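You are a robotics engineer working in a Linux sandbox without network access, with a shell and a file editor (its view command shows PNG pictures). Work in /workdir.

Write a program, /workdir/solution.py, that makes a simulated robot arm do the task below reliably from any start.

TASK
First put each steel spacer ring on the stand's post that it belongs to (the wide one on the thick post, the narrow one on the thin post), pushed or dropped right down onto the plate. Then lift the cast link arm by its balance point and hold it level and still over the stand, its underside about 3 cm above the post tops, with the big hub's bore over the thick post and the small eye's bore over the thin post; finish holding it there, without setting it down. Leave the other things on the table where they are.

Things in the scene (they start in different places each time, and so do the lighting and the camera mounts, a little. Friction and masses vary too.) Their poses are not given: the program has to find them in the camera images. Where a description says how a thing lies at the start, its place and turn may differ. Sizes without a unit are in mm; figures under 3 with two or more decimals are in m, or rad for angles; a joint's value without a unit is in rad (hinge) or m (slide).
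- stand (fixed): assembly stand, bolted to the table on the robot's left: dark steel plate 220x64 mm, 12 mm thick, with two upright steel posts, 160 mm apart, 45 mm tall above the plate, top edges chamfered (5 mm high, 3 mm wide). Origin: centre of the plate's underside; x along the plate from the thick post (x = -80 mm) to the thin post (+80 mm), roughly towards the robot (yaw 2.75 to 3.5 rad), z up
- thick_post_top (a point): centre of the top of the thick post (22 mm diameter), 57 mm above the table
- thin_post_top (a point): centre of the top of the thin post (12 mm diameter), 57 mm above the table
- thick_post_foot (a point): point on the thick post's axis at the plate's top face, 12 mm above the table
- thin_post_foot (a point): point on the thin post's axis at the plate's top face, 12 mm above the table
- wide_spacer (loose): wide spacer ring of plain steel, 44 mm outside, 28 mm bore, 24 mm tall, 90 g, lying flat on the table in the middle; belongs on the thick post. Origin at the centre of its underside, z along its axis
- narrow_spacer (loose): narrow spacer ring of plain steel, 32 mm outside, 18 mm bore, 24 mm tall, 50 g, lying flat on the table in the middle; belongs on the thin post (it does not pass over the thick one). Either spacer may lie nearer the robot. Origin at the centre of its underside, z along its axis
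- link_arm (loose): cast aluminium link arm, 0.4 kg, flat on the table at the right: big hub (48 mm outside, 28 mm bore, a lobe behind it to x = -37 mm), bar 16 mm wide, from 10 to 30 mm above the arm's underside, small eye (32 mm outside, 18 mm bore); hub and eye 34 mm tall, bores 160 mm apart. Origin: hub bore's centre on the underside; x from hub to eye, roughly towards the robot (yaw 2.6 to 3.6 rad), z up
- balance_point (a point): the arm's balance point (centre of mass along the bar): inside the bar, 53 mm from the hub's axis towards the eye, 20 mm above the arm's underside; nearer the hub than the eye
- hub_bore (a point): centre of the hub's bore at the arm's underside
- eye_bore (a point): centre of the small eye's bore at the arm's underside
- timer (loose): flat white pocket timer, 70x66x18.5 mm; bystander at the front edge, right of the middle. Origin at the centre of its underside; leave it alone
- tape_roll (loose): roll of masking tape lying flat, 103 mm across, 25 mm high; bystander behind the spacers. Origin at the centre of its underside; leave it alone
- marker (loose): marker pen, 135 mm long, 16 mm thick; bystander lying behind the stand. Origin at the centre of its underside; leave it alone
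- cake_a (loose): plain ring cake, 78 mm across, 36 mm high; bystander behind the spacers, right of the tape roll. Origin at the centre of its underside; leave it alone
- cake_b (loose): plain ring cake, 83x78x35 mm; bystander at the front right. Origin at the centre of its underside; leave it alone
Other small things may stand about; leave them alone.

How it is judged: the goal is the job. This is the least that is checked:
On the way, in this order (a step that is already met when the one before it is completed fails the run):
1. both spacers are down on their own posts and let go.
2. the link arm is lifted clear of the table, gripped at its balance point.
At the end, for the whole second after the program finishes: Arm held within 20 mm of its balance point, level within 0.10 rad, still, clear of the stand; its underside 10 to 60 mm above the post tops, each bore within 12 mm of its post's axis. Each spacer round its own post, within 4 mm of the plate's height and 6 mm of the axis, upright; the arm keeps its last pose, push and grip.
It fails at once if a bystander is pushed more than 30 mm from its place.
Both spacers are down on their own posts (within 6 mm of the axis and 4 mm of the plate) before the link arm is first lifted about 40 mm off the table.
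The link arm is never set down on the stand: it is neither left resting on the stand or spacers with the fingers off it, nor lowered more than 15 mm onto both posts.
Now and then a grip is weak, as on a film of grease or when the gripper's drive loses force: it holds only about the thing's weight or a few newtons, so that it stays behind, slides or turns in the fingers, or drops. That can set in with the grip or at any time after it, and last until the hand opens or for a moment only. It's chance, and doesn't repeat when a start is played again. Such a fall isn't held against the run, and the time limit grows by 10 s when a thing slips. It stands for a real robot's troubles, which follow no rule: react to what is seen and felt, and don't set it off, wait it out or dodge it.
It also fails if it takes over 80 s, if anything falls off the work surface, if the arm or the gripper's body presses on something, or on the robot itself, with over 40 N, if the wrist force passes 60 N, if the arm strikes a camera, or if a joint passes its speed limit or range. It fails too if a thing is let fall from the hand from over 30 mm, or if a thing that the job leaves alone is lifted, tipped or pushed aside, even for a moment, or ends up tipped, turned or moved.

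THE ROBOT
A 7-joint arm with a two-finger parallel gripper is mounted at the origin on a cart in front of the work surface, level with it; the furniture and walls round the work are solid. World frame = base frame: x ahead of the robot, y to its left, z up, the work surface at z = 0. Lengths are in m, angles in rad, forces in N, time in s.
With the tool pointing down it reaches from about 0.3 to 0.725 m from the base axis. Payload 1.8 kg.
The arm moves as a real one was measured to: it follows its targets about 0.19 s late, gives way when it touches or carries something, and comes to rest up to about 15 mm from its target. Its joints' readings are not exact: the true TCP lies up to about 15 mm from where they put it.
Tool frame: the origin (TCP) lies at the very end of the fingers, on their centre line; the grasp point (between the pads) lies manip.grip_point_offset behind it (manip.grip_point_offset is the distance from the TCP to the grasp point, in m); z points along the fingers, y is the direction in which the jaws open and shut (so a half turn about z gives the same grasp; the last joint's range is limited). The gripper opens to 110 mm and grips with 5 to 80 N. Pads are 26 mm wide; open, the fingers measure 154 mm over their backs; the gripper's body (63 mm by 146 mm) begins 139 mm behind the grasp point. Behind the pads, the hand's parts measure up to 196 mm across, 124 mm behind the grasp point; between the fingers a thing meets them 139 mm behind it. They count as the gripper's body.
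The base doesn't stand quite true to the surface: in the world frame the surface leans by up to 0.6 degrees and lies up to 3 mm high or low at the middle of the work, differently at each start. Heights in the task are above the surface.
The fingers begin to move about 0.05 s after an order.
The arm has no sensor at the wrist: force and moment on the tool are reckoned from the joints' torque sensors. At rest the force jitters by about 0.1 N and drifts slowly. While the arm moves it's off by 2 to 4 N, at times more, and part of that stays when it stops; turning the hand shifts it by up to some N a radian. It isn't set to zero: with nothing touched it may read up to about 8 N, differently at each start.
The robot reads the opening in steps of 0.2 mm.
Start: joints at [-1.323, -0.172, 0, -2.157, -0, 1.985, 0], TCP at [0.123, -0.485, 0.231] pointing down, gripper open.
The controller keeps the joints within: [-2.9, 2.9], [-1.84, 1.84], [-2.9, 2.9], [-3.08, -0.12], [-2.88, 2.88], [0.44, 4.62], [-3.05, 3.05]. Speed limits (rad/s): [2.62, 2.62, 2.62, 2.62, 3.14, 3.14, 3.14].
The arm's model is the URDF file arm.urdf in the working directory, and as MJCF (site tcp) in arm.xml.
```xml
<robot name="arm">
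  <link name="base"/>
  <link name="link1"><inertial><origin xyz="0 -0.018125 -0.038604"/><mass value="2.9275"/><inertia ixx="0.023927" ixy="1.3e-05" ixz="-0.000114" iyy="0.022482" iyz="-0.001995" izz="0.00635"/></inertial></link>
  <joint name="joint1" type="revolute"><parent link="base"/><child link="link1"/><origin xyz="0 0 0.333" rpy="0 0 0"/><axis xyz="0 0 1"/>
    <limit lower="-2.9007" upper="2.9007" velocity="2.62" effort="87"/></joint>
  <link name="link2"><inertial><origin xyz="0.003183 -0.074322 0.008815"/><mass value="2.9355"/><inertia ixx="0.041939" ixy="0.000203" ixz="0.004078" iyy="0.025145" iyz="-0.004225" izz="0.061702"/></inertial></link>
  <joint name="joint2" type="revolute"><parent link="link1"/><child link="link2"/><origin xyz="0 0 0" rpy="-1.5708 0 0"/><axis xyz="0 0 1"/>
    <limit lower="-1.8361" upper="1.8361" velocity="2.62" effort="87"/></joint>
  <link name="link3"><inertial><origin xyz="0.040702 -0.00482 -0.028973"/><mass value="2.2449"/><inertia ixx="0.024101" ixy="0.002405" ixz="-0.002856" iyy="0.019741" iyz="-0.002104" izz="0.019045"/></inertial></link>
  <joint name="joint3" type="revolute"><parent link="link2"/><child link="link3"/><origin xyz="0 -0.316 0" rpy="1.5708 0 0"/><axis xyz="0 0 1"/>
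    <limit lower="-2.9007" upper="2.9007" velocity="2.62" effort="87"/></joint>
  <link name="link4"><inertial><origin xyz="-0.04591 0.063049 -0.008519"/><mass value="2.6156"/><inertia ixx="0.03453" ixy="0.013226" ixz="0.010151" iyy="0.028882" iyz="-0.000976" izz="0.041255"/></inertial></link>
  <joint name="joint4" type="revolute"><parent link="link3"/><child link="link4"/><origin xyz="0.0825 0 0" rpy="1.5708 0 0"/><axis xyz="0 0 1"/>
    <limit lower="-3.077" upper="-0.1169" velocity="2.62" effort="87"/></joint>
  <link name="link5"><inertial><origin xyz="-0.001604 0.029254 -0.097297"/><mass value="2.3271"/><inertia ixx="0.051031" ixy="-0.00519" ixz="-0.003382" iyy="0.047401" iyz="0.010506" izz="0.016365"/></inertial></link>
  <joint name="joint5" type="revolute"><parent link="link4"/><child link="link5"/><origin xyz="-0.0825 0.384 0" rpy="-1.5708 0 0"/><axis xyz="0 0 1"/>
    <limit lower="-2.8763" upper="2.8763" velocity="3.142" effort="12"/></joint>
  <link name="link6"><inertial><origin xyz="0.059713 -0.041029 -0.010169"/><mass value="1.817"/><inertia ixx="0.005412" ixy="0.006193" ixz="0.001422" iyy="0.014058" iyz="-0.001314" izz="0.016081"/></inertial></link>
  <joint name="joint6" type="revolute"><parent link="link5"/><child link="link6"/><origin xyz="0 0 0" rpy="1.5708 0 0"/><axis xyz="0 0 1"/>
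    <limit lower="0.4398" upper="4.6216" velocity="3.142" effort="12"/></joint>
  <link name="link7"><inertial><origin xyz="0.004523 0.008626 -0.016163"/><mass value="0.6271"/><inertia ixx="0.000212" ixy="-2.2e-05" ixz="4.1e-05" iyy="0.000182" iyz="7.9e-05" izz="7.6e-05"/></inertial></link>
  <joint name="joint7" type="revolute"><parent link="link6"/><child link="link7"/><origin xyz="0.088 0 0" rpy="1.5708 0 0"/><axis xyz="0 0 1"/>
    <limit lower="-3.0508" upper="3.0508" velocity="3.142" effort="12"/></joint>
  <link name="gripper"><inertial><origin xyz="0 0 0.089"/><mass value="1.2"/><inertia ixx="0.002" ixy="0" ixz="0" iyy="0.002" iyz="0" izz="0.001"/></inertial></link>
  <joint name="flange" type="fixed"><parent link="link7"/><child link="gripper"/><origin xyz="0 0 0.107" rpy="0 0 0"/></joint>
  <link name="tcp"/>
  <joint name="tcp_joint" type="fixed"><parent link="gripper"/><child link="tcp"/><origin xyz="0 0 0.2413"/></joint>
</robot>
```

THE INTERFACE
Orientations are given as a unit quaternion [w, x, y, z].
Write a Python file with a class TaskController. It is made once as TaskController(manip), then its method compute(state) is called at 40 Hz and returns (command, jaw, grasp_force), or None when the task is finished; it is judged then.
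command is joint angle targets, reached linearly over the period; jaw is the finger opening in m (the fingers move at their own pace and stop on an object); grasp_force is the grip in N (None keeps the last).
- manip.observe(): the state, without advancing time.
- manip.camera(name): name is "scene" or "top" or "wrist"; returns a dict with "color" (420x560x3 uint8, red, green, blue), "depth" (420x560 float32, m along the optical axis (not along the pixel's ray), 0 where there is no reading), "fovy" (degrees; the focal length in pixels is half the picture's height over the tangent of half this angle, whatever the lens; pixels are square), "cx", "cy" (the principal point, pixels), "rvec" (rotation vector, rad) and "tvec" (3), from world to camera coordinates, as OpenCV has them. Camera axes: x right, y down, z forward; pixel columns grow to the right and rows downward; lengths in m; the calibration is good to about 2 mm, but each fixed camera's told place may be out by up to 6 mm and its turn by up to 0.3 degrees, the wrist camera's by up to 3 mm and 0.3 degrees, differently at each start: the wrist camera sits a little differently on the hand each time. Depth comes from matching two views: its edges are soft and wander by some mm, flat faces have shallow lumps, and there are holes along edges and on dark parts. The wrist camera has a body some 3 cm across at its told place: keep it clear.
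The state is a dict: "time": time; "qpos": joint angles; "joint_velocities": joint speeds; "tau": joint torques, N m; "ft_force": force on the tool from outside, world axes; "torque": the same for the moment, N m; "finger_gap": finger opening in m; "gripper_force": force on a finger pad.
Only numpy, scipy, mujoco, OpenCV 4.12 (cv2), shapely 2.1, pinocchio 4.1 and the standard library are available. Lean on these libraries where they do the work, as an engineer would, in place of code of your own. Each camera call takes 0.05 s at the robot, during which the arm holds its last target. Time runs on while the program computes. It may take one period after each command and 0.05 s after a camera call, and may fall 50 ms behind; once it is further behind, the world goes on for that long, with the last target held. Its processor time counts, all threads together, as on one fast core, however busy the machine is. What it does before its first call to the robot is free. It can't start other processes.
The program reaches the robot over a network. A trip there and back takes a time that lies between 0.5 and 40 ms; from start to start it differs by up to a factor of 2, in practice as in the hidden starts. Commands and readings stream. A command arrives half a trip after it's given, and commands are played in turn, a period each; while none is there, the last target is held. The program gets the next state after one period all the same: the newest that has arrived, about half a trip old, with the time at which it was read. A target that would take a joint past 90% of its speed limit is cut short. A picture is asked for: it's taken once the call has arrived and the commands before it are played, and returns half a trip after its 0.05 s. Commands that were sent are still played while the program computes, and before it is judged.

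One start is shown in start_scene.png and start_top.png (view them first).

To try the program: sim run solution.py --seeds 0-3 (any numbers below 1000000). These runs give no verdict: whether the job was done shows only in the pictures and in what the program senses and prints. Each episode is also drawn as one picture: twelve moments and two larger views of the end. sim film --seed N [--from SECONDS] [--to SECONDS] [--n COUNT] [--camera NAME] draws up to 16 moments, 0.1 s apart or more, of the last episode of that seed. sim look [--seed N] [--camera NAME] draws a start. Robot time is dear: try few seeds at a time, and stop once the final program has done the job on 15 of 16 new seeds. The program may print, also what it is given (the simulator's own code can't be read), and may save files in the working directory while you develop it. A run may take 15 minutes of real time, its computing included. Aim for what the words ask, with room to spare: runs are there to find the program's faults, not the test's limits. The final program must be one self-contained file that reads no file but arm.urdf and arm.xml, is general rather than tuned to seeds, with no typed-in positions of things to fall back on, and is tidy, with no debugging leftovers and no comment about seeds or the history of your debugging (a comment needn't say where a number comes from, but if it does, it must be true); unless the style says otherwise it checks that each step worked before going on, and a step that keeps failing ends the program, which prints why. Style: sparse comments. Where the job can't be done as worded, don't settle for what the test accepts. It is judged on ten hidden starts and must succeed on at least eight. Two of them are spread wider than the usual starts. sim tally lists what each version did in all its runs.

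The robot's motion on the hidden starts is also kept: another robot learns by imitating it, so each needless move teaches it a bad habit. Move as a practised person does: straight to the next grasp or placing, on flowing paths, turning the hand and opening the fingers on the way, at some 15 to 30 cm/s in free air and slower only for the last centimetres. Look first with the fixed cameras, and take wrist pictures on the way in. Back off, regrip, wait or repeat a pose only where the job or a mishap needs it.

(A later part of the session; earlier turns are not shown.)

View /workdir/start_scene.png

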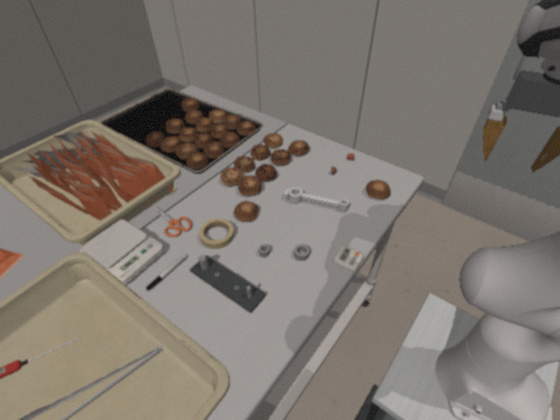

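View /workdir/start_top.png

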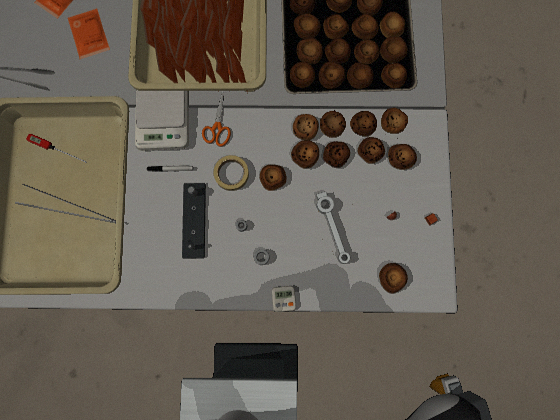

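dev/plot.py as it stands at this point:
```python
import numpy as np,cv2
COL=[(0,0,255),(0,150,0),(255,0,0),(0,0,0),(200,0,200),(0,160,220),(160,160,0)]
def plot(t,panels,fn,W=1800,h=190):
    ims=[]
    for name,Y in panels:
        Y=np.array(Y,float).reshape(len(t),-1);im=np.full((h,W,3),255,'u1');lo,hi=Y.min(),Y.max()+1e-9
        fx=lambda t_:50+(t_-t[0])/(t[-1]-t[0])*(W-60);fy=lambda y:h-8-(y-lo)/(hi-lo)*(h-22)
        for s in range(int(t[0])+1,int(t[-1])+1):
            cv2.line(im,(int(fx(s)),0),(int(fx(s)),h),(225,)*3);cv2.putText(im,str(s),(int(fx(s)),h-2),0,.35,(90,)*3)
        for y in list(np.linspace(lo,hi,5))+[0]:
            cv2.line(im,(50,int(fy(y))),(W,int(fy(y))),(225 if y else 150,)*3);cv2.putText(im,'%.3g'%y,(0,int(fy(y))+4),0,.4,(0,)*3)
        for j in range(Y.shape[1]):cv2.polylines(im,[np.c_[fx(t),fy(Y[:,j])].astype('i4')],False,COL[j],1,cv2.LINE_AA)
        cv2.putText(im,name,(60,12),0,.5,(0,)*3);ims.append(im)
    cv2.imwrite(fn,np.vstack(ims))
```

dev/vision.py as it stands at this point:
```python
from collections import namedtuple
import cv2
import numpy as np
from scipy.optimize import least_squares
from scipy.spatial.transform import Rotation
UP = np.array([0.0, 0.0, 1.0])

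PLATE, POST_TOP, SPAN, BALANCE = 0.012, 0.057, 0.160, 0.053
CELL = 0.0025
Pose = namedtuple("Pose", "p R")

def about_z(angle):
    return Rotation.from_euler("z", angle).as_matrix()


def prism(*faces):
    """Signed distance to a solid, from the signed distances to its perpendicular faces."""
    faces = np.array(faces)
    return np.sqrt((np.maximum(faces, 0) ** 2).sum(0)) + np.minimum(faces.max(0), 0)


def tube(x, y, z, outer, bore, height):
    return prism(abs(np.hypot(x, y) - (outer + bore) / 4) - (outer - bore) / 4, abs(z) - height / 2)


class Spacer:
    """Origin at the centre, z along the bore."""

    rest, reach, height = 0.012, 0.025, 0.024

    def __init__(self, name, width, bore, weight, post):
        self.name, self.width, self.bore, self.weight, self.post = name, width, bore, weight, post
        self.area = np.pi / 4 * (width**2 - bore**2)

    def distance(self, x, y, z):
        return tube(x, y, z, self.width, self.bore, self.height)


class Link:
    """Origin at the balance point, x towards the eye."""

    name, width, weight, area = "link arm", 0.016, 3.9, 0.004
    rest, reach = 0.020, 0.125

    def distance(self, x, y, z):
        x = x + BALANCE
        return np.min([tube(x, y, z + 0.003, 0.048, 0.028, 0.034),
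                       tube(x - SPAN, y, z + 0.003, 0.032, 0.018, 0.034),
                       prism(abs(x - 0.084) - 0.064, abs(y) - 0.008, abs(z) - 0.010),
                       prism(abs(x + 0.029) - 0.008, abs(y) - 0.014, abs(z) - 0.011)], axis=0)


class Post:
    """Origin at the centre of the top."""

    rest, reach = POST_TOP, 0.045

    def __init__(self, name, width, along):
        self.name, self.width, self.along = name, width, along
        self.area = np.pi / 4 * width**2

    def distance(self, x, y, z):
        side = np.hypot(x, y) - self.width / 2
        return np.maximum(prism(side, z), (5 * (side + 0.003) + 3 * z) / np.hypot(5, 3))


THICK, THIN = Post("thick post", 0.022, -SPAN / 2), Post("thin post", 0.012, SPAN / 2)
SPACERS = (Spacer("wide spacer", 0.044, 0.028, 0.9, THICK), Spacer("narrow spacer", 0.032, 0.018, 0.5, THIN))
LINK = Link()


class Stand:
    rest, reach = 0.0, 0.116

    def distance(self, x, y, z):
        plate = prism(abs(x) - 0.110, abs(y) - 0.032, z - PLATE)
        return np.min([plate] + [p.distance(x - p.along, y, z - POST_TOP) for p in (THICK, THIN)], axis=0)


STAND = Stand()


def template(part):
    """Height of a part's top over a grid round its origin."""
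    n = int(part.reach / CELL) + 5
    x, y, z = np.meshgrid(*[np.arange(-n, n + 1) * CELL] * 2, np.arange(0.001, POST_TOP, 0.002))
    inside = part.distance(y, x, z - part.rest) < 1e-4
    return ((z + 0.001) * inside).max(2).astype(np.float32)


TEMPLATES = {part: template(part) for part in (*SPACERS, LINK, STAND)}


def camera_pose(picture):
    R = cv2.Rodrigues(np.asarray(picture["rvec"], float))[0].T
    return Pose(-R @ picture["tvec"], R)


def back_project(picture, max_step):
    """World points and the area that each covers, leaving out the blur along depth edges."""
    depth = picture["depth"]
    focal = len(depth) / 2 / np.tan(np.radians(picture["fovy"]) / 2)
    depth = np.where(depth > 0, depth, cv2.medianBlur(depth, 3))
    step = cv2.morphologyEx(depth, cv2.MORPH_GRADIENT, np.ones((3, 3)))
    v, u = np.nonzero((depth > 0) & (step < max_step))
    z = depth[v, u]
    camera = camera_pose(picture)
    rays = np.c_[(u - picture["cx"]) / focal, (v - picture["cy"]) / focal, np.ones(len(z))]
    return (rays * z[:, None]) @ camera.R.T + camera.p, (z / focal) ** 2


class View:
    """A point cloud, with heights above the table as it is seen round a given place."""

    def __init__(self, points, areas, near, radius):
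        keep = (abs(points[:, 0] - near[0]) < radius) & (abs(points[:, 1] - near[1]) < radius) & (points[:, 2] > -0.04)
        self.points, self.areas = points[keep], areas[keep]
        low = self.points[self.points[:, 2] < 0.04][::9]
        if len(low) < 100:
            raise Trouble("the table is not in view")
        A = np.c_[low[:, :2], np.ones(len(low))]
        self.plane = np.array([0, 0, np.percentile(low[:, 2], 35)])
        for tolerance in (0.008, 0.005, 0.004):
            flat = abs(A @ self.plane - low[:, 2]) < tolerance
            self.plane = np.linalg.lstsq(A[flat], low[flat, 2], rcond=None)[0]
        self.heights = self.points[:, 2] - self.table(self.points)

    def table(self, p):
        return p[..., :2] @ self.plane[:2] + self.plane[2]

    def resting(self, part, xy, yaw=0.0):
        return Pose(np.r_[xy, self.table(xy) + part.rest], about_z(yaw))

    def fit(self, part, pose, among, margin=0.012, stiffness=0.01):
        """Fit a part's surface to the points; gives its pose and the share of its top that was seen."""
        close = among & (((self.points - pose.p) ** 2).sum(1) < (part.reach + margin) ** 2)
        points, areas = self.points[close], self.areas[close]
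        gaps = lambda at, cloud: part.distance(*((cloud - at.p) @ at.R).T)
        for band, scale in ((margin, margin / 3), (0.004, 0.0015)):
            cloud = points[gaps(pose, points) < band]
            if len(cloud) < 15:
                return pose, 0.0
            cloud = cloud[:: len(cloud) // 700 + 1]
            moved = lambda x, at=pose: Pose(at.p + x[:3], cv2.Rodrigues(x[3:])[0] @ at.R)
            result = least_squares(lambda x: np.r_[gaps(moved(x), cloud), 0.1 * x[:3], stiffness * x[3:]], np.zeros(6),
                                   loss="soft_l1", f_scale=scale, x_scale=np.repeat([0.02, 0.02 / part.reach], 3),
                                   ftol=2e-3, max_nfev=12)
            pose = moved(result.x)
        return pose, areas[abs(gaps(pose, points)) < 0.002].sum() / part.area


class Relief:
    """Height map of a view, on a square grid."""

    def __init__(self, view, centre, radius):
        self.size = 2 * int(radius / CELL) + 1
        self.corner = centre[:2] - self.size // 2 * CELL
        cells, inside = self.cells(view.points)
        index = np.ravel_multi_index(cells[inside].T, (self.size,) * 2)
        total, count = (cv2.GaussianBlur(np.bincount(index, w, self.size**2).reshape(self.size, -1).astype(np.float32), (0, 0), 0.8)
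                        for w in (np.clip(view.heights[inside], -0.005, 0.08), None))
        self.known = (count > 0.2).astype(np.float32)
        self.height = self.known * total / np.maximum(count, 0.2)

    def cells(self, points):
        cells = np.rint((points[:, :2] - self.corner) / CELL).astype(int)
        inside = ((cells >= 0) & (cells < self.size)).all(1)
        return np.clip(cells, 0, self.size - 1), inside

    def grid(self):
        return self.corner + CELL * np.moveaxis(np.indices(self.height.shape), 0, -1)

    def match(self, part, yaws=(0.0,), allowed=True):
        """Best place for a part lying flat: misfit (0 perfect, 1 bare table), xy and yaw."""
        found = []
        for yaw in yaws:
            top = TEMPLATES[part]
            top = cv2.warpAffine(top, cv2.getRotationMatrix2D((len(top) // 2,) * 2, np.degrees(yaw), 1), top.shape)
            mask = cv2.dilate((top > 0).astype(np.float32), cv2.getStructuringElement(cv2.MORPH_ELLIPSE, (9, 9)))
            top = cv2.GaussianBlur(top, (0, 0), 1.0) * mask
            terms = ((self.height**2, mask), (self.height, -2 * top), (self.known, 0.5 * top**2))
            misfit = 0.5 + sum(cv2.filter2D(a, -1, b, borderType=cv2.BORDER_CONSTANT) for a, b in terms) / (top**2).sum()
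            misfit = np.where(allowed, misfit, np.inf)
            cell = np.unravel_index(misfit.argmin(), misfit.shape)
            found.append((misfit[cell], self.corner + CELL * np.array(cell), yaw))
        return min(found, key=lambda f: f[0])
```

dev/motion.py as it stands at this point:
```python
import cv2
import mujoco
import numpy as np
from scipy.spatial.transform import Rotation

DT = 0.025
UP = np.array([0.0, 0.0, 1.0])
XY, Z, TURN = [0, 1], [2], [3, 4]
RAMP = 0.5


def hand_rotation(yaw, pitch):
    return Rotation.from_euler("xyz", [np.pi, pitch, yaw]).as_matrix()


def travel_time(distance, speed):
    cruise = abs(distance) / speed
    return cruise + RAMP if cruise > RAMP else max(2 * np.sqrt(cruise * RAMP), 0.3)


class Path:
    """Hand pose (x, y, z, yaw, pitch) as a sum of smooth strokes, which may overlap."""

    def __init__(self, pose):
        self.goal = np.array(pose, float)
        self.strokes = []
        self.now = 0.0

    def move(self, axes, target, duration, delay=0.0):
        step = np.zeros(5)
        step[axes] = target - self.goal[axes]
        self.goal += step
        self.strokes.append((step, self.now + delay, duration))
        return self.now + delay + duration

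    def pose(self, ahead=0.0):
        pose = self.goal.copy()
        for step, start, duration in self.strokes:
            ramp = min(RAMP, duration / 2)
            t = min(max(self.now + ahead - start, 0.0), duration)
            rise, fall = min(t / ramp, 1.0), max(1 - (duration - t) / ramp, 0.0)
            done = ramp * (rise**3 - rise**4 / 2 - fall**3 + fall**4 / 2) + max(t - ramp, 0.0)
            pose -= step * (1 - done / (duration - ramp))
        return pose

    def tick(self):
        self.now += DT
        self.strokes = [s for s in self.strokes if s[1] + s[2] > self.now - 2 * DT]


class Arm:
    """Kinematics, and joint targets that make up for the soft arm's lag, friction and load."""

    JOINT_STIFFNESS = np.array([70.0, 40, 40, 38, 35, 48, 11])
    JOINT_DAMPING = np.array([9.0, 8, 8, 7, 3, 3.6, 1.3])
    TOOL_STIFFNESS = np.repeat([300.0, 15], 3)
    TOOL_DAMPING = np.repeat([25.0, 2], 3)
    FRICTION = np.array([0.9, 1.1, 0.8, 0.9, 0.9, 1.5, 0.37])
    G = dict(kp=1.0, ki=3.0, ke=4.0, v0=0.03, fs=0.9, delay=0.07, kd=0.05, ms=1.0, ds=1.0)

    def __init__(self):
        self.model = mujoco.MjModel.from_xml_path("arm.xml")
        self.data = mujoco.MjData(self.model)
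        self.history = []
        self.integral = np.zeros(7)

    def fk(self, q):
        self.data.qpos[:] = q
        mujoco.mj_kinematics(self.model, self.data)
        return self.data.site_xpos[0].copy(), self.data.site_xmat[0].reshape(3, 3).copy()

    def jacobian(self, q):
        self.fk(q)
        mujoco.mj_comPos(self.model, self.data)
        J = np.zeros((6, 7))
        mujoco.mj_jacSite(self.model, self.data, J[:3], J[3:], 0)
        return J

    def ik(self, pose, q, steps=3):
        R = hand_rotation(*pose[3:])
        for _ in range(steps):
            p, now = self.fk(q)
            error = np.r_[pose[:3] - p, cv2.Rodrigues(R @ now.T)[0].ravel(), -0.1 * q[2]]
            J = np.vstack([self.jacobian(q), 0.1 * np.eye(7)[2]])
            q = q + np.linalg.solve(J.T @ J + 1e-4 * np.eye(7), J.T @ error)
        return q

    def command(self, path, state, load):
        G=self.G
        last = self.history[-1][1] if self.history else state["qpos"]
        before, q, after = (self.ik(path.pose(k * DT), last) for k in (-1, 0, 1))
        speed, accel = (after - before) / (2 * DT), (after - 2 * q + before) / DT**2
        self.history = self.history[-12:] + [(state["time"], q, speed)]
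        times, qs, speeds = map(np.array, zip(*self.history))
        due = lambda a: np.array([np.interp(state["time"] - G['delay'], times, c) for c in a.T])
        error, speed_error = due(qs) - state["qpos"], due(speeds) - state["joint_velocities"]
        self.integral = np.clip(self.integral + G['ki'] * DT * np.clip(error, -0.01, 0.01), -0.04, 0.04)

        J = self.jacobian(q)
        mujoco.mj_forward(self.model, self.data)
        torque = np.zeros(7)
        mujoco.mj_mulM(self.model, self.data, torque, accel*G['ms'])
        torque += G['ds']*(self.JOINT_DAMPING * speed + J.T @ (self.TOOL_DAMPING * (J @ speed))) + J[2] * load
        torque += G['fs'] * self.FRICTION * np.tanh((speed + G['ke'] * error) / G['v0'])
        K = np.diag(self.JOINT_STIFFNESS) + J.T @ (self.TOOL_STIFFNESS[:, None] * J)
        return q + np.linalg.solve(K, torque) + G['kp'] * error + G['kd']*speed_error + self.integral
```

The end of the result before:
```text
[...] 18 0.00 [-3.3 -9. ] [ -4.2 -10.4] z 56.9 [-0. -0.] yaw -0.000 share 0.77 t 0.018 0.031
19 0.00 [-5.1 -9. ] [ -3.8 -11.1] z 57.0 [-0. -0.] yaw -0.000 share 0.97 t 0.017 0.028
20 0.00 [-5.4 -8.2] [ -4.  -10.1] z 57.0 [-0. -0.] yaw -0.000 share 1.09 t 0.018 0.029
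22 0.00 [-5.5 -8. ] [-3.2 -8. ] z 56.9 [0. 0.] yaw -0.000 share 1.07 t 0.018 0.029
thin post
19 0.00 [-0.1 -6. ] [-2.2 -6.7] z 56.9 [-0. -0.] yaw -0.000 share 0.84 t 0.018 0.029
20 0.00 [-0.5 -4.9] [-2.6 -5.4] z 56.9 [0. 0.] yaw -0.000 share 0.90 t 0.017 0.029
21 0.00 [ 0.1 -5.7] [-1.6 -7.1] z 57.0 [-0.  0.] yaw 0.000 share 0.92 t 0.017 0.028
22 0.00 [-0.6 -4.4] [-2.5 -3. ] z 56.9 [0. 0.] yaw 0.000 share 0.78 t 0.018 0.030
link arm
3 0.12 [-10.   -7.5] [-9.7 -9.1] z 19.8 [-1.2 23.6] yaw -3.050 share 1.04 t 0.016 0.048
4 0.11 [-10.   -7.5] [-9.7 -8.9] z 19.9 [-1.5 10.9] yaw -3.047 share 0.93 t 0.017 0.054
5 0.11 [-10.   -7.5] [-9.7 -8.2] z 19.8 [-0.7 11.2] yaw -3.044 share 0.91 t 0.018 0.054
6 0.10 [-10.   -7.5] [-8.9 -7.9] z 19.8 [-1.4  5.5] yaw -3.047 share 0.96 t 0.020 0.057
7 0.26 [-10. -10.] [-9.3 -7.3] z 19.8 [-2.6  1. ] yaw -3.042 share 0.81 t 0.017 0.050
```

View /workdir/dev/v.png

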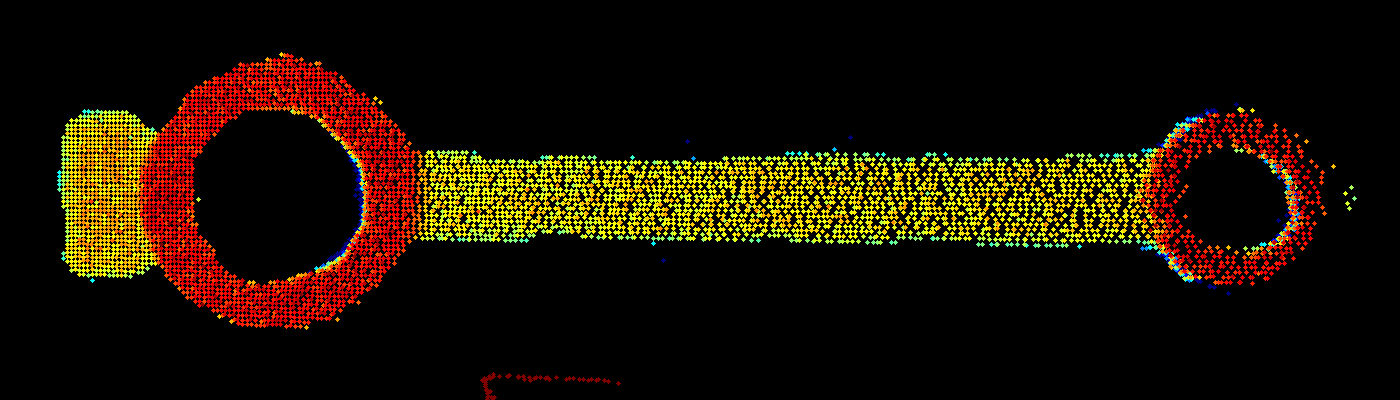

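```bash
cd /workdir; cat > dev/control.py <<'E'
class TaskController:
    def __init__(self, manip):
        self.manip = manip
        self.arm = Arm()
        self.state = manip.observe()
        p, R = self.arm.fk(self.state["qpos"])
        self.path = Path([*p, heading(R[:, 0]), 0.0])
        self.jaw, self.force = MAX_OPENING, None
        self.held = None
        self.grip = None  # pose of the held part in the hand
        self.poses = {}
        self.disturbed = set()
        self.aligned = False
        self.steps = self.job()

    def compute(self, state):
        self.state = state
        try:
            return next(self.steps, None)
        except Failure as failure:
            print(f"Stopped: {failure}")
            return None

    def job(self):
        self.survey()
        for spacer in min(SPACERS, SPACERS[::-1], key=self.route_length):
            yield from self.persist(spacer, self.place_spacer)
        yield from self.persist(LINK, self.present_link)
        print("Done: both spacers are seated and the link arm is held over the posts.")

    def route_length(self, spacers):
        stops = [self.path.goal[:3]] + [self.poses[p].p for s in spacers for p in (s, s.post)] + [self.poses[LINK].p]
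        return np.linalg.norm(np.diff(stops, axis=0), axis=1).sum()

    def persist(self, part, deliver):
        for attempt in range(ATTEMPTS):
            try:
                if attempt and (yield from self.recover(part)):
                    return
                yield from self.pick(part)
                yield from deliver(part)
                return
            except Mishap as mishap:
                print(f"{part.name}: {mishap}")
        raise Failure(f"the {part.name} went wrong {ATTEMPTS} times")

    # Seeing

    def survey(self):
        camera, (p, R) = camera_pose(self.manip.camera("wrist")), self.arm.fk(self.state["qpos"])
        self.hand_in_camera = relative(camera, Pose(p, R))
        clouds = [back_project(self.manip.camera("top"), np.inf) for _ in range(2)]
        self.view = View(*map(np.concatenate, zip(*clouds)), WORK_CENTRE, WORK_RADIUS)
        self.map = Relief(self.view, WORK_CENTRE, WORK_RADIUS)
        free = np.ones_like(self.map.known, bool)
        for part, yaws in ((STAND, np.arange(2.5, 3.8, 0.09)), (LINK, np.arange(2.3, 3.95, 0.1)), *((s, [0.0]) for s in SPACERS)):
            misfit, xy, yaw = self.map.match(part, yaws, free)
            if misfit > 0.4:
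                raise Failure(f"the top camera does not show the {part.name}")
            self.poses[part] = self.view.resting(part, xy, yaw)
            covered = self.map.footprint(part, self.poses[part], 0.01)
            free &= ~covered
            if part is not STAND:
                self.map.height[covered] = 0.0
        stand = self.poses.pop(STAND)
        for post in (THICK, THIN):
            self.poses[post] = self.view.resting(post, stand.p[:2] + post.along * stand.R[:2, 0])
        self.link_home = self.poses[LINK]

    def look(self, near, radius=0.17):
        """Take a wrist picture, leaving out the fingers."""
        picture = self.manip.camera("wrist")
        self.hand = compose(camera_pose(picture), self.hand_in_camera)
        view = View(*back_project(picture, 0.012), near, radius)
        x, y, z = ((view.points - self.hand.p) @ self.hand.R).T
        fingers = (z < 0.008) & (abs(x) < 0.022) & (abs(y) > self.state["finger_gap"] / 2 - 0.003)
        view.keep(~fingers & (z > -0.07))
        self.view = view

    def surroundings(self, part):
        """Height map of everything but this part."""
        height = self.map.height.copy()
        for other in {*SPACERS, LINK} - {part}:
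            pose = self.poses[other]
            covered = self.map.footprint(other, pose, 0.001)
            height[covered] = np.maximum(height[covered], pose.p[2] - self.view.table(pose.p) + other.top)
        return height

    def locate(self, part):
        """Update a loose part's pose from the last wrist picture."""
        view, prior = self.view, self.poses[part]
        if part in self.disturbed:
            pose = view.search(part, self.map, self.surroundings(part))
        else:
            yaws = heading(prior.R[:, 0]) + np.array([-0.05, 0.05] if part is LINK else [0.0])
            relief = Relief(view, prior.p, part.reach + 0.05)
            _, xy, yaw = relief.match(part, yaws, np.linalg.norm(relief.grid() - prior.p[:2], axis=-1) < 0.035)
            pose, seen = view.fit(part, view.resting(part, xy, yaw), view.heights > 0.005)
            if seen < 0.4 or pose.R[2, 2] < 0.98:
                pose = None
            elif not self.aligned:
                self.align(pose.p - prior.p)
        if pose is not None:
            self.poses[part] = pose
        return pose

    def align(self, shift):
        """Move what the top camera found into the frame of the arm's own readings."""
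        self.poses = {part: Pose(p + shift, R) for part, (p, R) in self.poses.items()}
        self.link_home = self.poses[LINK]
        self.map.corner = self.map.corner + shift[:2]
        self.aligned = True

    def locate_post(self, post):
        view = self.view
        top = (abs(view.heights - POST_TOP) < 0.004) & (np.linalg.norm(view.points[:, :2] - self.poses[post].p[:2], axis=1) < 0.028)
        if top.sum() < 15:
            return False
        guess = view.resting(post, np.median(view.points[top, :2], axis=0))
        pose, seen = view.fit(post, guess, view.heights > POST_TOP - 0.016, margin=0.006, stiffness=10.0)
        if seen > 0.45:
            self.poses[post] = pose
        return seen > 0.45

    def check_grip(self):
        """Measure the held part's pose in the hand; tells whether it has slid or turned."""
        pose, seen = self.view.fit(self.held, compose(self.hand, self.grip), self.view.heights > 0.016, margin=0.015)
        if seen < 0.3:
            return True
        before, self.grip = self.grip, relative(self.hand, pose)
        moved = self.grip.p - before.p
        return np.hypot(moved[0], moved[2]) > 0.005 or abs(self.grip.R[0, 2] - before.R[0, 2]) > 0.06

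    def seated(self, spacer):
        view, post = self.view, self.poses[spacer.post].p
        radius = np.linalg.norm(view.points[:, :2] - post[:2], axis=1)
        face = (abs(view.heights - PLATE - spacer.height) < 0.004) & (radius > spacer.post.width / 2 + 0.002) & (radius < spacer.width / 2 + 0.005)
        if view.areas[face].sum() < 0.3 * spacer.area:
            return False
        centred = Pose(post - UP * (POST_TOP - PLATE - spacer.rest), np.eye(3))
        pose, seen = view.fit(spacer, centred, face, margin=0.008, stiffness=10.0)
        if seen < 0.3 or np.linalg.norm(pose.p[:2] - post[:2]) > 0.008:
            return False
        self.poses[spacer] = pose
        return True

    # Moving

    def tcp(self):
        return self.arm.fk(self.state["qpos"])[0]

    def run(self, until, done=lambda: False):
        """Follow the path up to a time; tells whether `done` cut it short."""
        while self.path.now < until:
            if done():
                return True
            self.path.tick()
            yield self.arm.command(self.path, self.state, self.held.weight if self.held else 0.0), self.jaw, self.force
            if self.held and self.state["finger_gap"] < self.held.width - 0.005:
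                raise Mishap("it slipped out of the fingers")
            if np.linalg.norm(self.state["ft_force"]) > 40:
                raise Failure("the hand ran into something")
        return False

    def travel(self, target, cruise):
        """Rise, cross and sink to a pose in one arc; gives the time at which the crossing ends."""
        path, start = self.path, self.path.goal.copy()
        turn = np.abs(target[3:] - start[3:])
        cross = max(travel_time(np.linalg.norm(target[:2] - start[:2]), CROSS_SPEED),
                    travel_time(turn[0], YAW_SPEED), travel_time(turn[1], PITCH_SPEED))
        cruise, delay = max(cruise, target[2]), 0.0
        if start[2] < cruise - 0.005:
            rise = travel_time(cruise - start[2], RISE_SPEED)
            path.move(Z, cruise, rise)
            reach = self.held.reach + 0.05 if self.held else 0.0
            by_post = any(np.linalg.norm(start[:2] - self.poses[post].p[:2]) < reach for post in (THICK, THIN))
            delay = rise * (0.75 if by_post else 0.42)
        else:
            path.move(Z, cruise, max(cross - 0.2, travel_time(start[2] - cruise, RISE_SPEED)))
        path.move(Z, target[2], 0.8, max(delay + cross - 0.65, 1.5 * delay))
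        path.move(TURN, target[3:], cross, delay)
        return path.move(XY, target[:2], cross, delay)

    def adjust(self, target, duration=0.5):
        return self.path.move(ALL, target, duration)

    def lower(self, z, duration):
        """Go straight down once the hand is in line; tells whether it met something on the way."""
        yield from self.run(self.path.now + 0.8, lambda: np.linalg.norm(self.tcp()[:2] - self.path.goal[:2]) < 0.002)
        free = self.state["ft_force"][2]
        end = self.path.move(Z, z, duration)
        blocked = yield from self.run(end + 0.05, lambda: self.state["ft_force"][2] - free > CONTACT_FORCE)
        if blocked:
            self.path = Path([*self.tcp(), *self.path.goal[3:]], self.path.now)
            self.arm.forget()
        return blocked

    def release(self, part):
        self.held, self.jaw = None, part.width + 0.022
        opened = yield from self.run(self.path.now + 1.5, lambda: self.state["finger_gap"] > part.width + 0.008)
        if not opened:
            raise Failure("the fingers do not open")

    def above_table(self, p, height):
        return self.view.table(p) + height

    # Planning

    def grasp_pose(self, part, yaw, pitch):
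        depth = LINK_DEPTH if part is LINK else SPACER_DEPTH * (abs(pitch) < 0.3)
        return np.r_[self.poses[part].p + depth * hand_rotation(yaw, pitch)[:, 2], yaw, pitch]

    def link_grasp(self):
        to_hub = -self.poses[LINK].R[:, 0]
        if self.poses[LINK].R[2, 2] < 0.7:
            raise Failure("the link arm has fallen over and cannot be gripped upright")
        return heading(to_hub), -np.arcsin(to_hub[2]) * (abs(to_hub[2]) > 0.06)

    def spacer_grasp(self, spacer):
        """Yaw and pitch that leave the fingers room and need little turning."""
        p, R = self.poses[spacer]
        axis = R[:, 2] * np.copysign(1, R[2, 2])
        tilt = np.arccos(min(axis[2], 1.0))
        liked = self.placing_yaws(spacer, p)[0]
        if tilt < 0.2:
            options = [(liked + turn, 0.0) for turn in np.arange(-8, 9) * 0.2]
        else:
            # Half of the tilt is taken up at the grasp, the other half at the post.
            yaw = unwrap(heading(axis), liked)
            options = [(yaw, tilt / 2), (unwrap(yaw + np.pi, liked), -tilt / 2)]
            if tilt > 1.45:
                options += [(yaw, -pitch) for yaw, pitch in options]
            options = [o for o in options if self.arm.reaches(self.path.goal, self.grasp_pose(spacer, *o))]
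            if not options:
                raise Failure(f"the {spacer.name} lies out of reach")
        tips = p[2] - self.view.table(p) - SPACER_DEPTH
        obstacles = self.map.grid()[self.surroundings(spacer) > tips + 0.002] - p[:2]
        obstacles = obstacles[np.linalg.norm(obstacles, axis=1) < 0.12]

        def cost(option):
            x, y = (obstacles @ about_z(option[0])[:2, :2]).T
            room = prism(abs(x) - 0.013, abs(abs(y) - (spacer.width + OPENING_MARGIN) / 2 - 0.008) - 0.008).min(initial=0.015)
            return 0.003 * abs(option[0] - liked) - room

        return min(options, key=cost)

    def placing_yaws(self, spacer, origin):
        """Yaws, best first, at which the wrist camera sees the post ahead of the held spacer."""
        post = self.poses[spacer.post].p
        yaws = unwrap(heading(post - origin), heading(post)) + np.linspace(-0.9, 0.9, 13)
        return sorted(yaws, key=lambda yaw: abs(yaw - heading(post)))

    def holding_pose(self, point, yaw):
        """Hand pose that holds the gripped part level with its origin at a point."""
        up = self.grip.R[:, 2]
        lean = -self.view.plane[:2] @ about_z(yaw)[:2, 0]
        pitch = np.clip(np.arctan(up[0] / up[2]) + lean, -0.9, 0.9)
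        return np.r_[point - hand_rotation(yaw, pitch) @ self.grip.p, yaw, pitch]

    def link_pose(self, point, direction):
        along = self.grip.R[:, 0]
        return self.holding_pose(point, unwrap(heading(direction) + heading(along), self.path.goal[3]))

    def presenting_pose(self):
        thick, thin = self.poses[THICK].p, self.poses[THIN].p
        return self.link_pose(thick + (thin - thick) * BALANCE / SPAN + UP * (HOLD_HEIGHT + LINK.rest), thin - thick)

    # Steps of the job

    def pick(self, part):
        turn = self.link_grasp() if part is LINK else self.spacer_grasp(part)
        hover = np.eye(5)[2] * (part.top + 0.028)
        target = self.grasp_pose(part, *turn) + hover
        arrival = self.travel(target, max(self.above_table(target, CRUISE), target[2] + 0.025))
        yield from self.run(min(self.path.now + 0.5, arrival - 0.25))
        self.jaw = part.width + OPENING_MARGIN
        yield from self.run(arrival - 0.25)
        self.look(self.poses[part].p)
        if self.locate(part) is None:
            raise Mishap("it is not where it was seen")
        grasp = self.grasp_pose(part, *(self.link_grasp() if part is LINK else turn))
        yield from self.run(self.adjust(grasp + hover, 0.45) - 0.2)
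        if (yield from self.lower(grasp[2], 0.75)):
            raise Mishap("the fingers met something on the way down")

        self.jaw, self.force = 0.0, part.grip_force
        squeezing = lambda: self.state["gripper_force"] > 0.6 * part.grip_force
        yield from self.run(self.path.now + 0.8, squeezing)
        if abs(self.state["finger_gap"] - part.width) > 0.004:
            raise Mishap("the fingers did not close on it")
        p, R = relative(Pose(*self.arm.fk(self.state["qpos"])), self.poses[part])
        self.held, self.grip = part, Pose(p * [1, 0, 1], R)

    def place_spacer(self, spacer):
        def over_post(gap, yaw):
            return self.holding_pose(self.poses[spacer.post].p + UP * (spacer.rest + gap), yaw)

        yaws = self.placing_yaws(spacer, self.poses[spacer].p)
        if abs(self.path.goal[4]) > 0.2:
            yaws = [yaw for yaw in yaws if self.arm.reaches(self.path.goal, over_post(0.0, yaw))] or yaws
        yaw = yaws[0]
        for _ in range(ATTEMPTS):
            target = over_post(0.02, yaw)
            if np.linalg.norm(target[:2] - self.path.goal[:2]) < 0.06:
                # From this close the spacer hides the post.
                back = target - np.r_[(0.06 + 0.05 * abs(target[4])) * about_z(yaw)[:, 0], 0, 0]
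                yield from self.run(self.travel(back, back[2]))
                self.look(target)
                arrival = self.travel(target, target[2])
            else:
                arrival = self.travel(target, target[2])
                yield from self.run(arrival - 0.4 - 0.25 * abs(target[4]))
                self.look(target)
            self.check_grip()
            if not self.locate_post(spacer.post):
                print(f"{spacer.name}: the {spacer.post.name} was hidden")
                continue
            yield from self.run(self.adjust(over_post(0.01, yaw), max(arrival - self.path.now, 0.45)) - 0.1)
            blocked = yield from self.lower(over_post(PLATE - POST_TOP, yaw)[2], 1.05)
            self.look(target)
            if self.seated(spacer):
                yield from self.release(spacer)
                return
            print(f"{spacer.name}: it did not go down its post")
        raise Failure(f"the {spacer.name} does not go onto the {spacer.post.name}")

    def present_link(self, link):
        target = self.presenting_pose()
        lifted = self.path.now + 0.55
        arrival = self.travel(target, target[2])
        if arrival - 0.6 > lifted + 0.3:
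            yield from self.run(lifted)
            yield from self.watch_link()
        yield from self.run(max(arrival - 0.6, lifted))
        yield from self.watch_link()
        thick = self.poses[THICK].p
        if self.locate_post(THICK):
            self.poses[THIN] = Pose(self.poses[THIN].p + self.poses[THICK].p - thick, np.eye(3))
        for _ in range(ATTEMPTS):
            arrival = self.adjust(self.presenting_pose(), max(arrival - self.path.now, 0.5))
            yield from self.run(arrival + 0.1)
            yield from self.run(arrival + 1.2, lambda: abs(self.state["joint_velocities"]).max() < 0.01)
            yield from self.watch_link()
            if self.link_in_place():
                return
        raise Failure("the link arm does not settle over the posts")

    def link_in_place(self):
        p, R = compose(self.hand, self.grip)
        bores = {THICK: -BALANCE, THIN: SPAN - BALANCE}
        misses = [p + R @ [x, 0, -LINK.rest] - UP * HOLD_HEIGHT - self.poses[post].p for post, x in bores.items()]
        return np.linalg.norm(misses, axis=1).max() < 0.006

    def watch_link(self):
        """If the link arm has shifted in the fingers, lay it back on the table to be gripped afresh."""
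        self.look(self.path.pose(), 0.2)
        if not self.check_grip():
            return
        self.path.stop()
        home = self.link_home
        target = self.link_pose(home.p + UP * 0.03, home.R[:, 0])
        yield from self.run(self.travel(target, self.path.goal[2]))
        self.look(home.p)
        self.check_grip()
        target = self.link_pose(home.p, home.R[:, 0])
        self.path.move(TURN, target[3:], 0.4)
        yield from self.lower(target[2], 0.8)
        raise Mishap("it shifted in the fingers")

    def recover(self, part):
        """Let go, and find the part again from above; tells whether it has ended up in place."""
        self.disturbed.add(part)
        lost_at = self.tcp()
        self.path.stop()
        yield from self.release(part)
        yaw = self.path.goal[3]
        nearby = np.r_[lost_at[:2] - 0.03 * about_z(yaw)[:2, 0], self.above_table(lost_at, 0.14), yaw, 0.0]
        overview = np.r_[WORK_CENTRE - [0.08, 0.0], 0.3, 0.0, 0.0]
        for vantage, radius in ((nearby, 0.25), (overview, WORK_RADIUS)):
            yield from self.run(self.travel(vantage, vantage[2]))
            self.look(vantage, radius)
            if part is not LINK and self.seated(part):
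                return True
            if self.locate(part) is not None:
                return False
        raise Mishap("it is nowhere to be seen")
E
python - <<'E'
import re
m=open('dev/motion.py').read();v=open('dev/vision.py').read();c=open('dev/control.py').read()
head='''"""Puts two spacer rings on their posts, then holds a link arm level over the posts.

The top camera gives a first pose of every part. The wrist camera refines it on the way in, and
measures a held part and its post in one picture, so that most calibration error cancels.
"""
from collections import namedtuple

import cv2
import mujoco
import numpy as np
from scipy import ndimage
from scipy.optimize import least_squares
from scipy.spatial.transform import Rotation

DT = 0.025
UP = np.array([0.0, 0.0, 1.0])
XY, Z, TURN, ALL = [0, 1], [2], [3, 4], [0, 1, 2, 3, 4]

PLATE, POST_TOP, SPAN, BALANCE = 0.012, 0.057, 0.160, 0.053
HOLD_HEIGHT = 0.030
WORK_CENTRE, WORK_RADIUS = np.array([0.55, -0.05]), 0.42  # the square that is searched
CELL = 0.0025

CROSS_SPEED, RISE_SPEED, YAW_SPEED, PITCH_SPEED = 0.27, 0.24, 1.2, 0.7
RAMP = 0.5
CRUISE = 0.09
MAX_OPENING, OPENING_MARGIN = 0.11, 0.032
SPACER_DEPTH, LINK_DEPTH = 0.005, 0.013  # fingertips beyond the part's origin
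CONTACT_FORCE = 12.0
ATTEMPTS = 5

Pose = namedtuple("Pose", "p R")


class Mishap(Exception):
    """The part has to be found and gripped again."""


class Failure(Exception):
    """The job cannot go on."""


def compose(frame, pose):
    return Pose(frame.p + frame.R @ pose.p, frame.R @ pose.R)


def relative(frame, pose):
    return Pose((pose.p - frame.p) @ frame.R, frame.R.T @ pose.R)


def heading(vector):
    return np.arctan2(vector[1], vector[0])


def unwrap(angle, near):
    return near + (angle - near + np.pi) % (2 * np.pi) - np.pi


'''
v=v[v.index('def about_z'):];m=m[m.index('def hand_rotation'):]
def rep(s,a,b):
    assert a in s,a
    return s.replace(a,b)
v=rep(v,'rest, reach, height = 0.012, 0.025, 0.024','rest, top, reach, height = 0.012, 0.012, 0.025, 0.024\n    grip_force = 30.0')
v=rep(v,'rest, reach = 0.020, 0.125','rest, top, reach = 0.020, 0.014, 0.125\n    grip_force = 60.0')
v=rep(v,'rest, reach = 0.0, 0.116','name, rest, reach = "stand", 0.0, 0.116')
v=rep(v,'abs(z) - 0.011)]','abs(z) - 0.010)]')
v=rep(v,'Trouble(','Failure(')
v=rep(v,'    def table(self, p):','''    def keep(self, which):
        self.points, self.areas, self.heights = self.points[which], self.areas[which], self.heights[which]

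    def table(self, p):''')
v=rep(v,'''

class Relief:''','''
    def search(self, part, relief, known):
        """Pose of a part that may lie anyhow, among whatever stands above a map of known heights."""
        cells, inside = relief.cells(self.points)
        cells = tuple(cells.T)
        new = inside & (self.heights > cv2.dilate(known, np.ones((7, 7)))[cells] + 0.006)
        occupied = np.zeros(known.shape, np.uint8)
        np.maximum.at(occupied, cells, new)
        labels = ndimage.label(cv2.dilate(occupied, np.ones((5, 5))))[0][cells] * new
        sizes = np.bincount(labels, self.areas * new) / part.area
        for label in np.argsort(-sizes)[:4]:
            if sizes[label] < 0.3:
                break
            blob = labels == label
            cloud = self.points[blob]
            fits = [self.fit(part, guess, blob, margin=0.02) for guess in part.guesses(cloud)]
            misfits = [np.mean(abs(part.distance(*((cloud - p) @ R).T)) > 0.002) for (p, R), _ in fits]
            pose, seen = fits[np.argmin(misfits)]
            if min(misfits) < 0.25 and seen > 0.3:
                return pose
        return None


class Relief:''')
v=rep(v,'''self.width, self.bore, self.height)
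''','''self.width, self.bore, self.height)

    def guesses(self, cloud):
        centre, top = cloud[:, :2].mean(0), np.percentile(cloud[:, 2], 90)
        lying = [Pose(np.r_[centre, top - self.width / 2], Rotation.from_euler("yz", [np.pi / 2, yaw]).as_matrix())
                 for yaw in np.arange(4) * np.pi / 4]
        return [Pose(np.r_[centre, top - self.top], np.eye(3))] + lying
''')
v=rep(v,'''], axis=0)


class Post:''','''], axis=0)

    def guesses(self, cloud):
        along = np.linalg.eigh(np.cov(cloud.T))[1][:, -1]
        turns = [Rotation.from_euler("yz", [-np.arcsin(x[2]), heading(x)]).as_matrix() for x in (along, -along)]
        hub_ends = [np.percentile((cloud - cloud.mean(0)) @ R[:, 0], 1) for R in turns]
        return [Pose(cloud.mean(0) + R @ [end + 0.036 + BALANCE, 0, -0.011], R) for R, end in zip(turns, hub_ends)]


class Post:''')
v=rep(v,'''    def match(self, part, yaws=(0.0,), allowed=True):''','''    def footprint(self, part, pose, margin):
        offsets = self.grid() - pose.p[:2]
        covered = (abs(offsets) < part.reach + margin).all(-1)
        covered[covered] = part.distance(*(offsets[covered] @ pose.R[:2]).T) < margin
        return covered

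    def match(self, part, yaws, allowed):''')
m=rep(m,'''def __init__(self, pose):
        self.goal = np.array(pose, float)
        self.strokes = []
        self.now = 0.0''','''def __init__(self, pose, now=0.0):
        self.goal = np.array(pose, float)
        self.strokes = []
        self.now = now''')
m=rep(m,'''    def tick(self):''','''    def stop(self, ramp=0.25):
        step = (self.pose() - self.pose(-DT)) / DT * ramp
        self.goal = self.pose() + step / 2
        self.strokes = [(step, self.now - ramp, 2 * ramp)]

    def tick(self):''')
m=re.sub(r'    G = dict.*\n','    DELAY = 0.11\n',m)
m=rep(m,"        G=self.G\n","")
for a,b in (("G['delay']","self.DELAY"),("G['ki']","4.0"),("accel*G['ms']","accel"),("G['ds']*(self.JOINT_DAMPING * speed + J.T @ (self.TOOL_DAMPING * (J @ speed)))","self.JOINT_DAMPING * speed + J.T @ (self.TOOL_DAMPING * (J @ speed))"),("G['fs']","0.9"),("G['ke']","4.0"),("G['v0']","0.02"),("G['kp']","0.7"),("G['kd']*","0.08 * ")):m=rep(m,a,b)
m=rep(m,'''        self.history = []
        self.integral = np.zeros(7)
''','''        self.q = None
        self.forget()

    def forget(self):
        self.history = []
        self.integral = np.zeros(7)
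''')
m=rep(m,'''        last = self.history[-1][1] if self.history else state["qpos"]
''','''        last = state["qpos"] if self.q is None else self.q
''')
m=rep(m,"        speed, accel =","        self.q = q\n        speed, accel =")
m=rep(m,'''    def command(self''','''    def reaches(self, start, end):
        q, (low, high) = self.q, self.model.jnt_range.T
        for pose in np.linspace(start, end, 15):
            q = self.ik(pose, q)
            if (q < low + 0.15).any() or (q > high - 0.15).any() or np.linalg.svd(self.jacobian(q))[1][-1] < 0.06:
                return False
        return True

    def command(self''')
open('solution.py','w').write(head+v+'\n\n'+m+'\n\n'+c)
E
cat > dev/wrap.py <<'E'

import pickle,os,traceback,time as _t
np.set_printoptions(precision=1,suppress=True,linewidth=170)
_Base=TaskController
class _M:
    def __init__(s,m,o):s.m=m;s.o=o
    def observe(s):return s.m.observe()
    def camera(s,n):
        c=s.m.camera(n);s.o.pics.append(dict(c,name=n,t=s.o.state['time'],gap=s.o.state['finger_gap']));return c
class TaskController(_Base):
    def __init__(s,m):
        s.log=[];s.pics=[];s.id=os.urandom(2).hex();s.fired=None;super().__init__(_M(m,s));print('id',s.id)
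    def T(s):return '%.2f'%s.state['time']
    def compute(s,st):
        try:c=super().compute(st)
        except Exception:traceback.print_exc();c=None
        if c is None:
            pickle.dump((s.log,s.pics),open('logs/%s.pkl'%s.id,'wb'));return None
        c=inject(s,c)
        s.log.append(dict(st,cmd=c[0],x=s.path.pose(-.08),jaw=c[1]));return c
    def locate(s,part):
        a=s.poses[part];r=super().locate(part)
        print(s.T(),'loc',part.name,None if r is None else (r.p*1e3,(r.p-a.p)*1e3,r.R[:,2]*100));return r
    def locate_post(s,p):
        a=s.poses[p];r=super().locate_post(p);print(s.T(),p.name,r,(s.poses[p].p-a.p)*1e3);return r
    def check_grip(s):
        a=s.grip;r=super().check_grip();print(s.T(),'grip',r,s.grip.p*1e3,(s.grip.p-a.p)*1e3,s.grip.R[:,2]*100,'N %.1f'%s.state['gripper_force']);return r
    def seated(s,p):
        r=super().seated(p);print(s.T(),'seated',r,(s.poses[p].p-s.poses[p.post].p+UP*.033)*1e3);return r
    def link_in_place(s):
        p,R=compose(s.hand,s.grip)
        print(s.T(),'miss',[(p+R@[x,0,-.05]-s.poses[k].p)*1e3 for k,x in((THICK,-.053),(THIN,.107))],'span %.1f'%(1e3*np.linalg.norm(s.poses[THICK].p-s.poses[THIN].p)));return super().link_in_place()
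def inject(s,c):return c
E
cat > dev/go.sh <<'E'
#!/bin/bash
cd /workdir; mkdir -p logs; cat solution.py dev/wrap.py $2 > dev/logged.py; sim run dev/logged.py --seeds $1
E
chmod +x dev/go.sh
cat > dev/show.py <<'E'
import sys,pickle;sys.path[:0]=['dev','.']
from solution import *;from plot import plot
k=Arm();log,pics=pickle.load(open('logs/%s.pkl'%sys.argv[1],'rb'));g=lambda n:np.array([l[n] for l in log])[1:];t=g('time');q=g('qpos')
p=np.array([k.fk(a)[0] for a in q]);v=np.array([k.jacobian(a)[:3]@b for a,b in zip(q,g('joint_velocities'))])
plot(t,[('p',p),('err',np.clip((p-g('x')[:,:3])*1e3,-8,8)),('v',np.c_[v,np.linalg.norm(v,axis=1)]),('qd',g('joint_velocities')),('F',g('ft_force')),('gap',np.c_[g('finger_gap'),g('jaw')]),('gf',g('gripper_force'))],'dev/v.png')
ims=[cv2.putText(c['color'][...,::-1].copy(),'%.2f'%c['t'],(5,20),0,.7,(0,0,255),2) for c in pics[3:]]
while len(ims)%4:ims.append(ims[0]*0)
cv2.imwrite('dev/w.png',np.vstack([np.hstack(ims[i:i+4]) for i in range(0,len(ims),4)]))
E
dev/go.sh 0
```

```text
seed 0: ran (21.22 s, 0.48 s of it while the program computed)
  peaks (forces smoothed over 0.04 s; joint_speed as a share of its limit): {'wrist_N': 5.18, 'joint_speed': 0.28}
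  printed:
    id 0f5f
    3.02 loc narrow spacer (array([424.9, -17.2,  20. ]), array([-2.6, -9.7,  5.5]), array([ -1.8,   0. , 100. ]))
    5.78 grip False [ 1.5  0.3 -5.1] [0.8 0.3 0.2] [  -1.    -1.3 -100. ] N 30.0
    5.78 thin post True [0.1 3.5 0.1]
    7.45 seated True [-0.3 -0.3  0.4]
    9.39 loc wide spacer (array([ 605.1, -145.6,   20.8]), array([-2.3,  1.6,  1.9]), array([ -0.4,   1.1, 100. ]))
    12.00 grip False [ 0.3  0.5 -4.1] [0.6 0.5 0.2] [   0.3   -0.8 -100. ] N 30.0
    12.00 thick post True [-0.8 -1.8  1.1]
    13.72 seated True [-0.5 -0.5  0.7]
    15.83 loc link arm (array([ 598.4, -276. ,   28.6]), array([-6.5,  1.2,  2.5]), array([ -0.4,   0.6, 100. ]))
    17.93 grip False [  1.   -0.3 -11.9] [ 1.2 -0.3  0.4] [  -0.3   -1.1 -100. ] N 60.0
    19.09 grip False [  1.   -0.4 -11.8] [-0. -0.  0.] [  -0.4    0.  -100. ] N 60.0
    19.09 thick post True [-0.1  1.9 -0.2]
    19.85 grip False [  1.   -0.3 -11.9] [ 0.1  0.1 -0.1] [  -0.4   -0.3 -100. ] N 60.0
    19.85 miss [array([-1.9,  1.6,  0.7]), array([-0.9,  1. , -0.2])] span 161.1
    Done: both spacers are seated and the link arm is held over the posts.
seed 0 drawn, picture: /workdir/pics/film_7_0.png
1 run
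```

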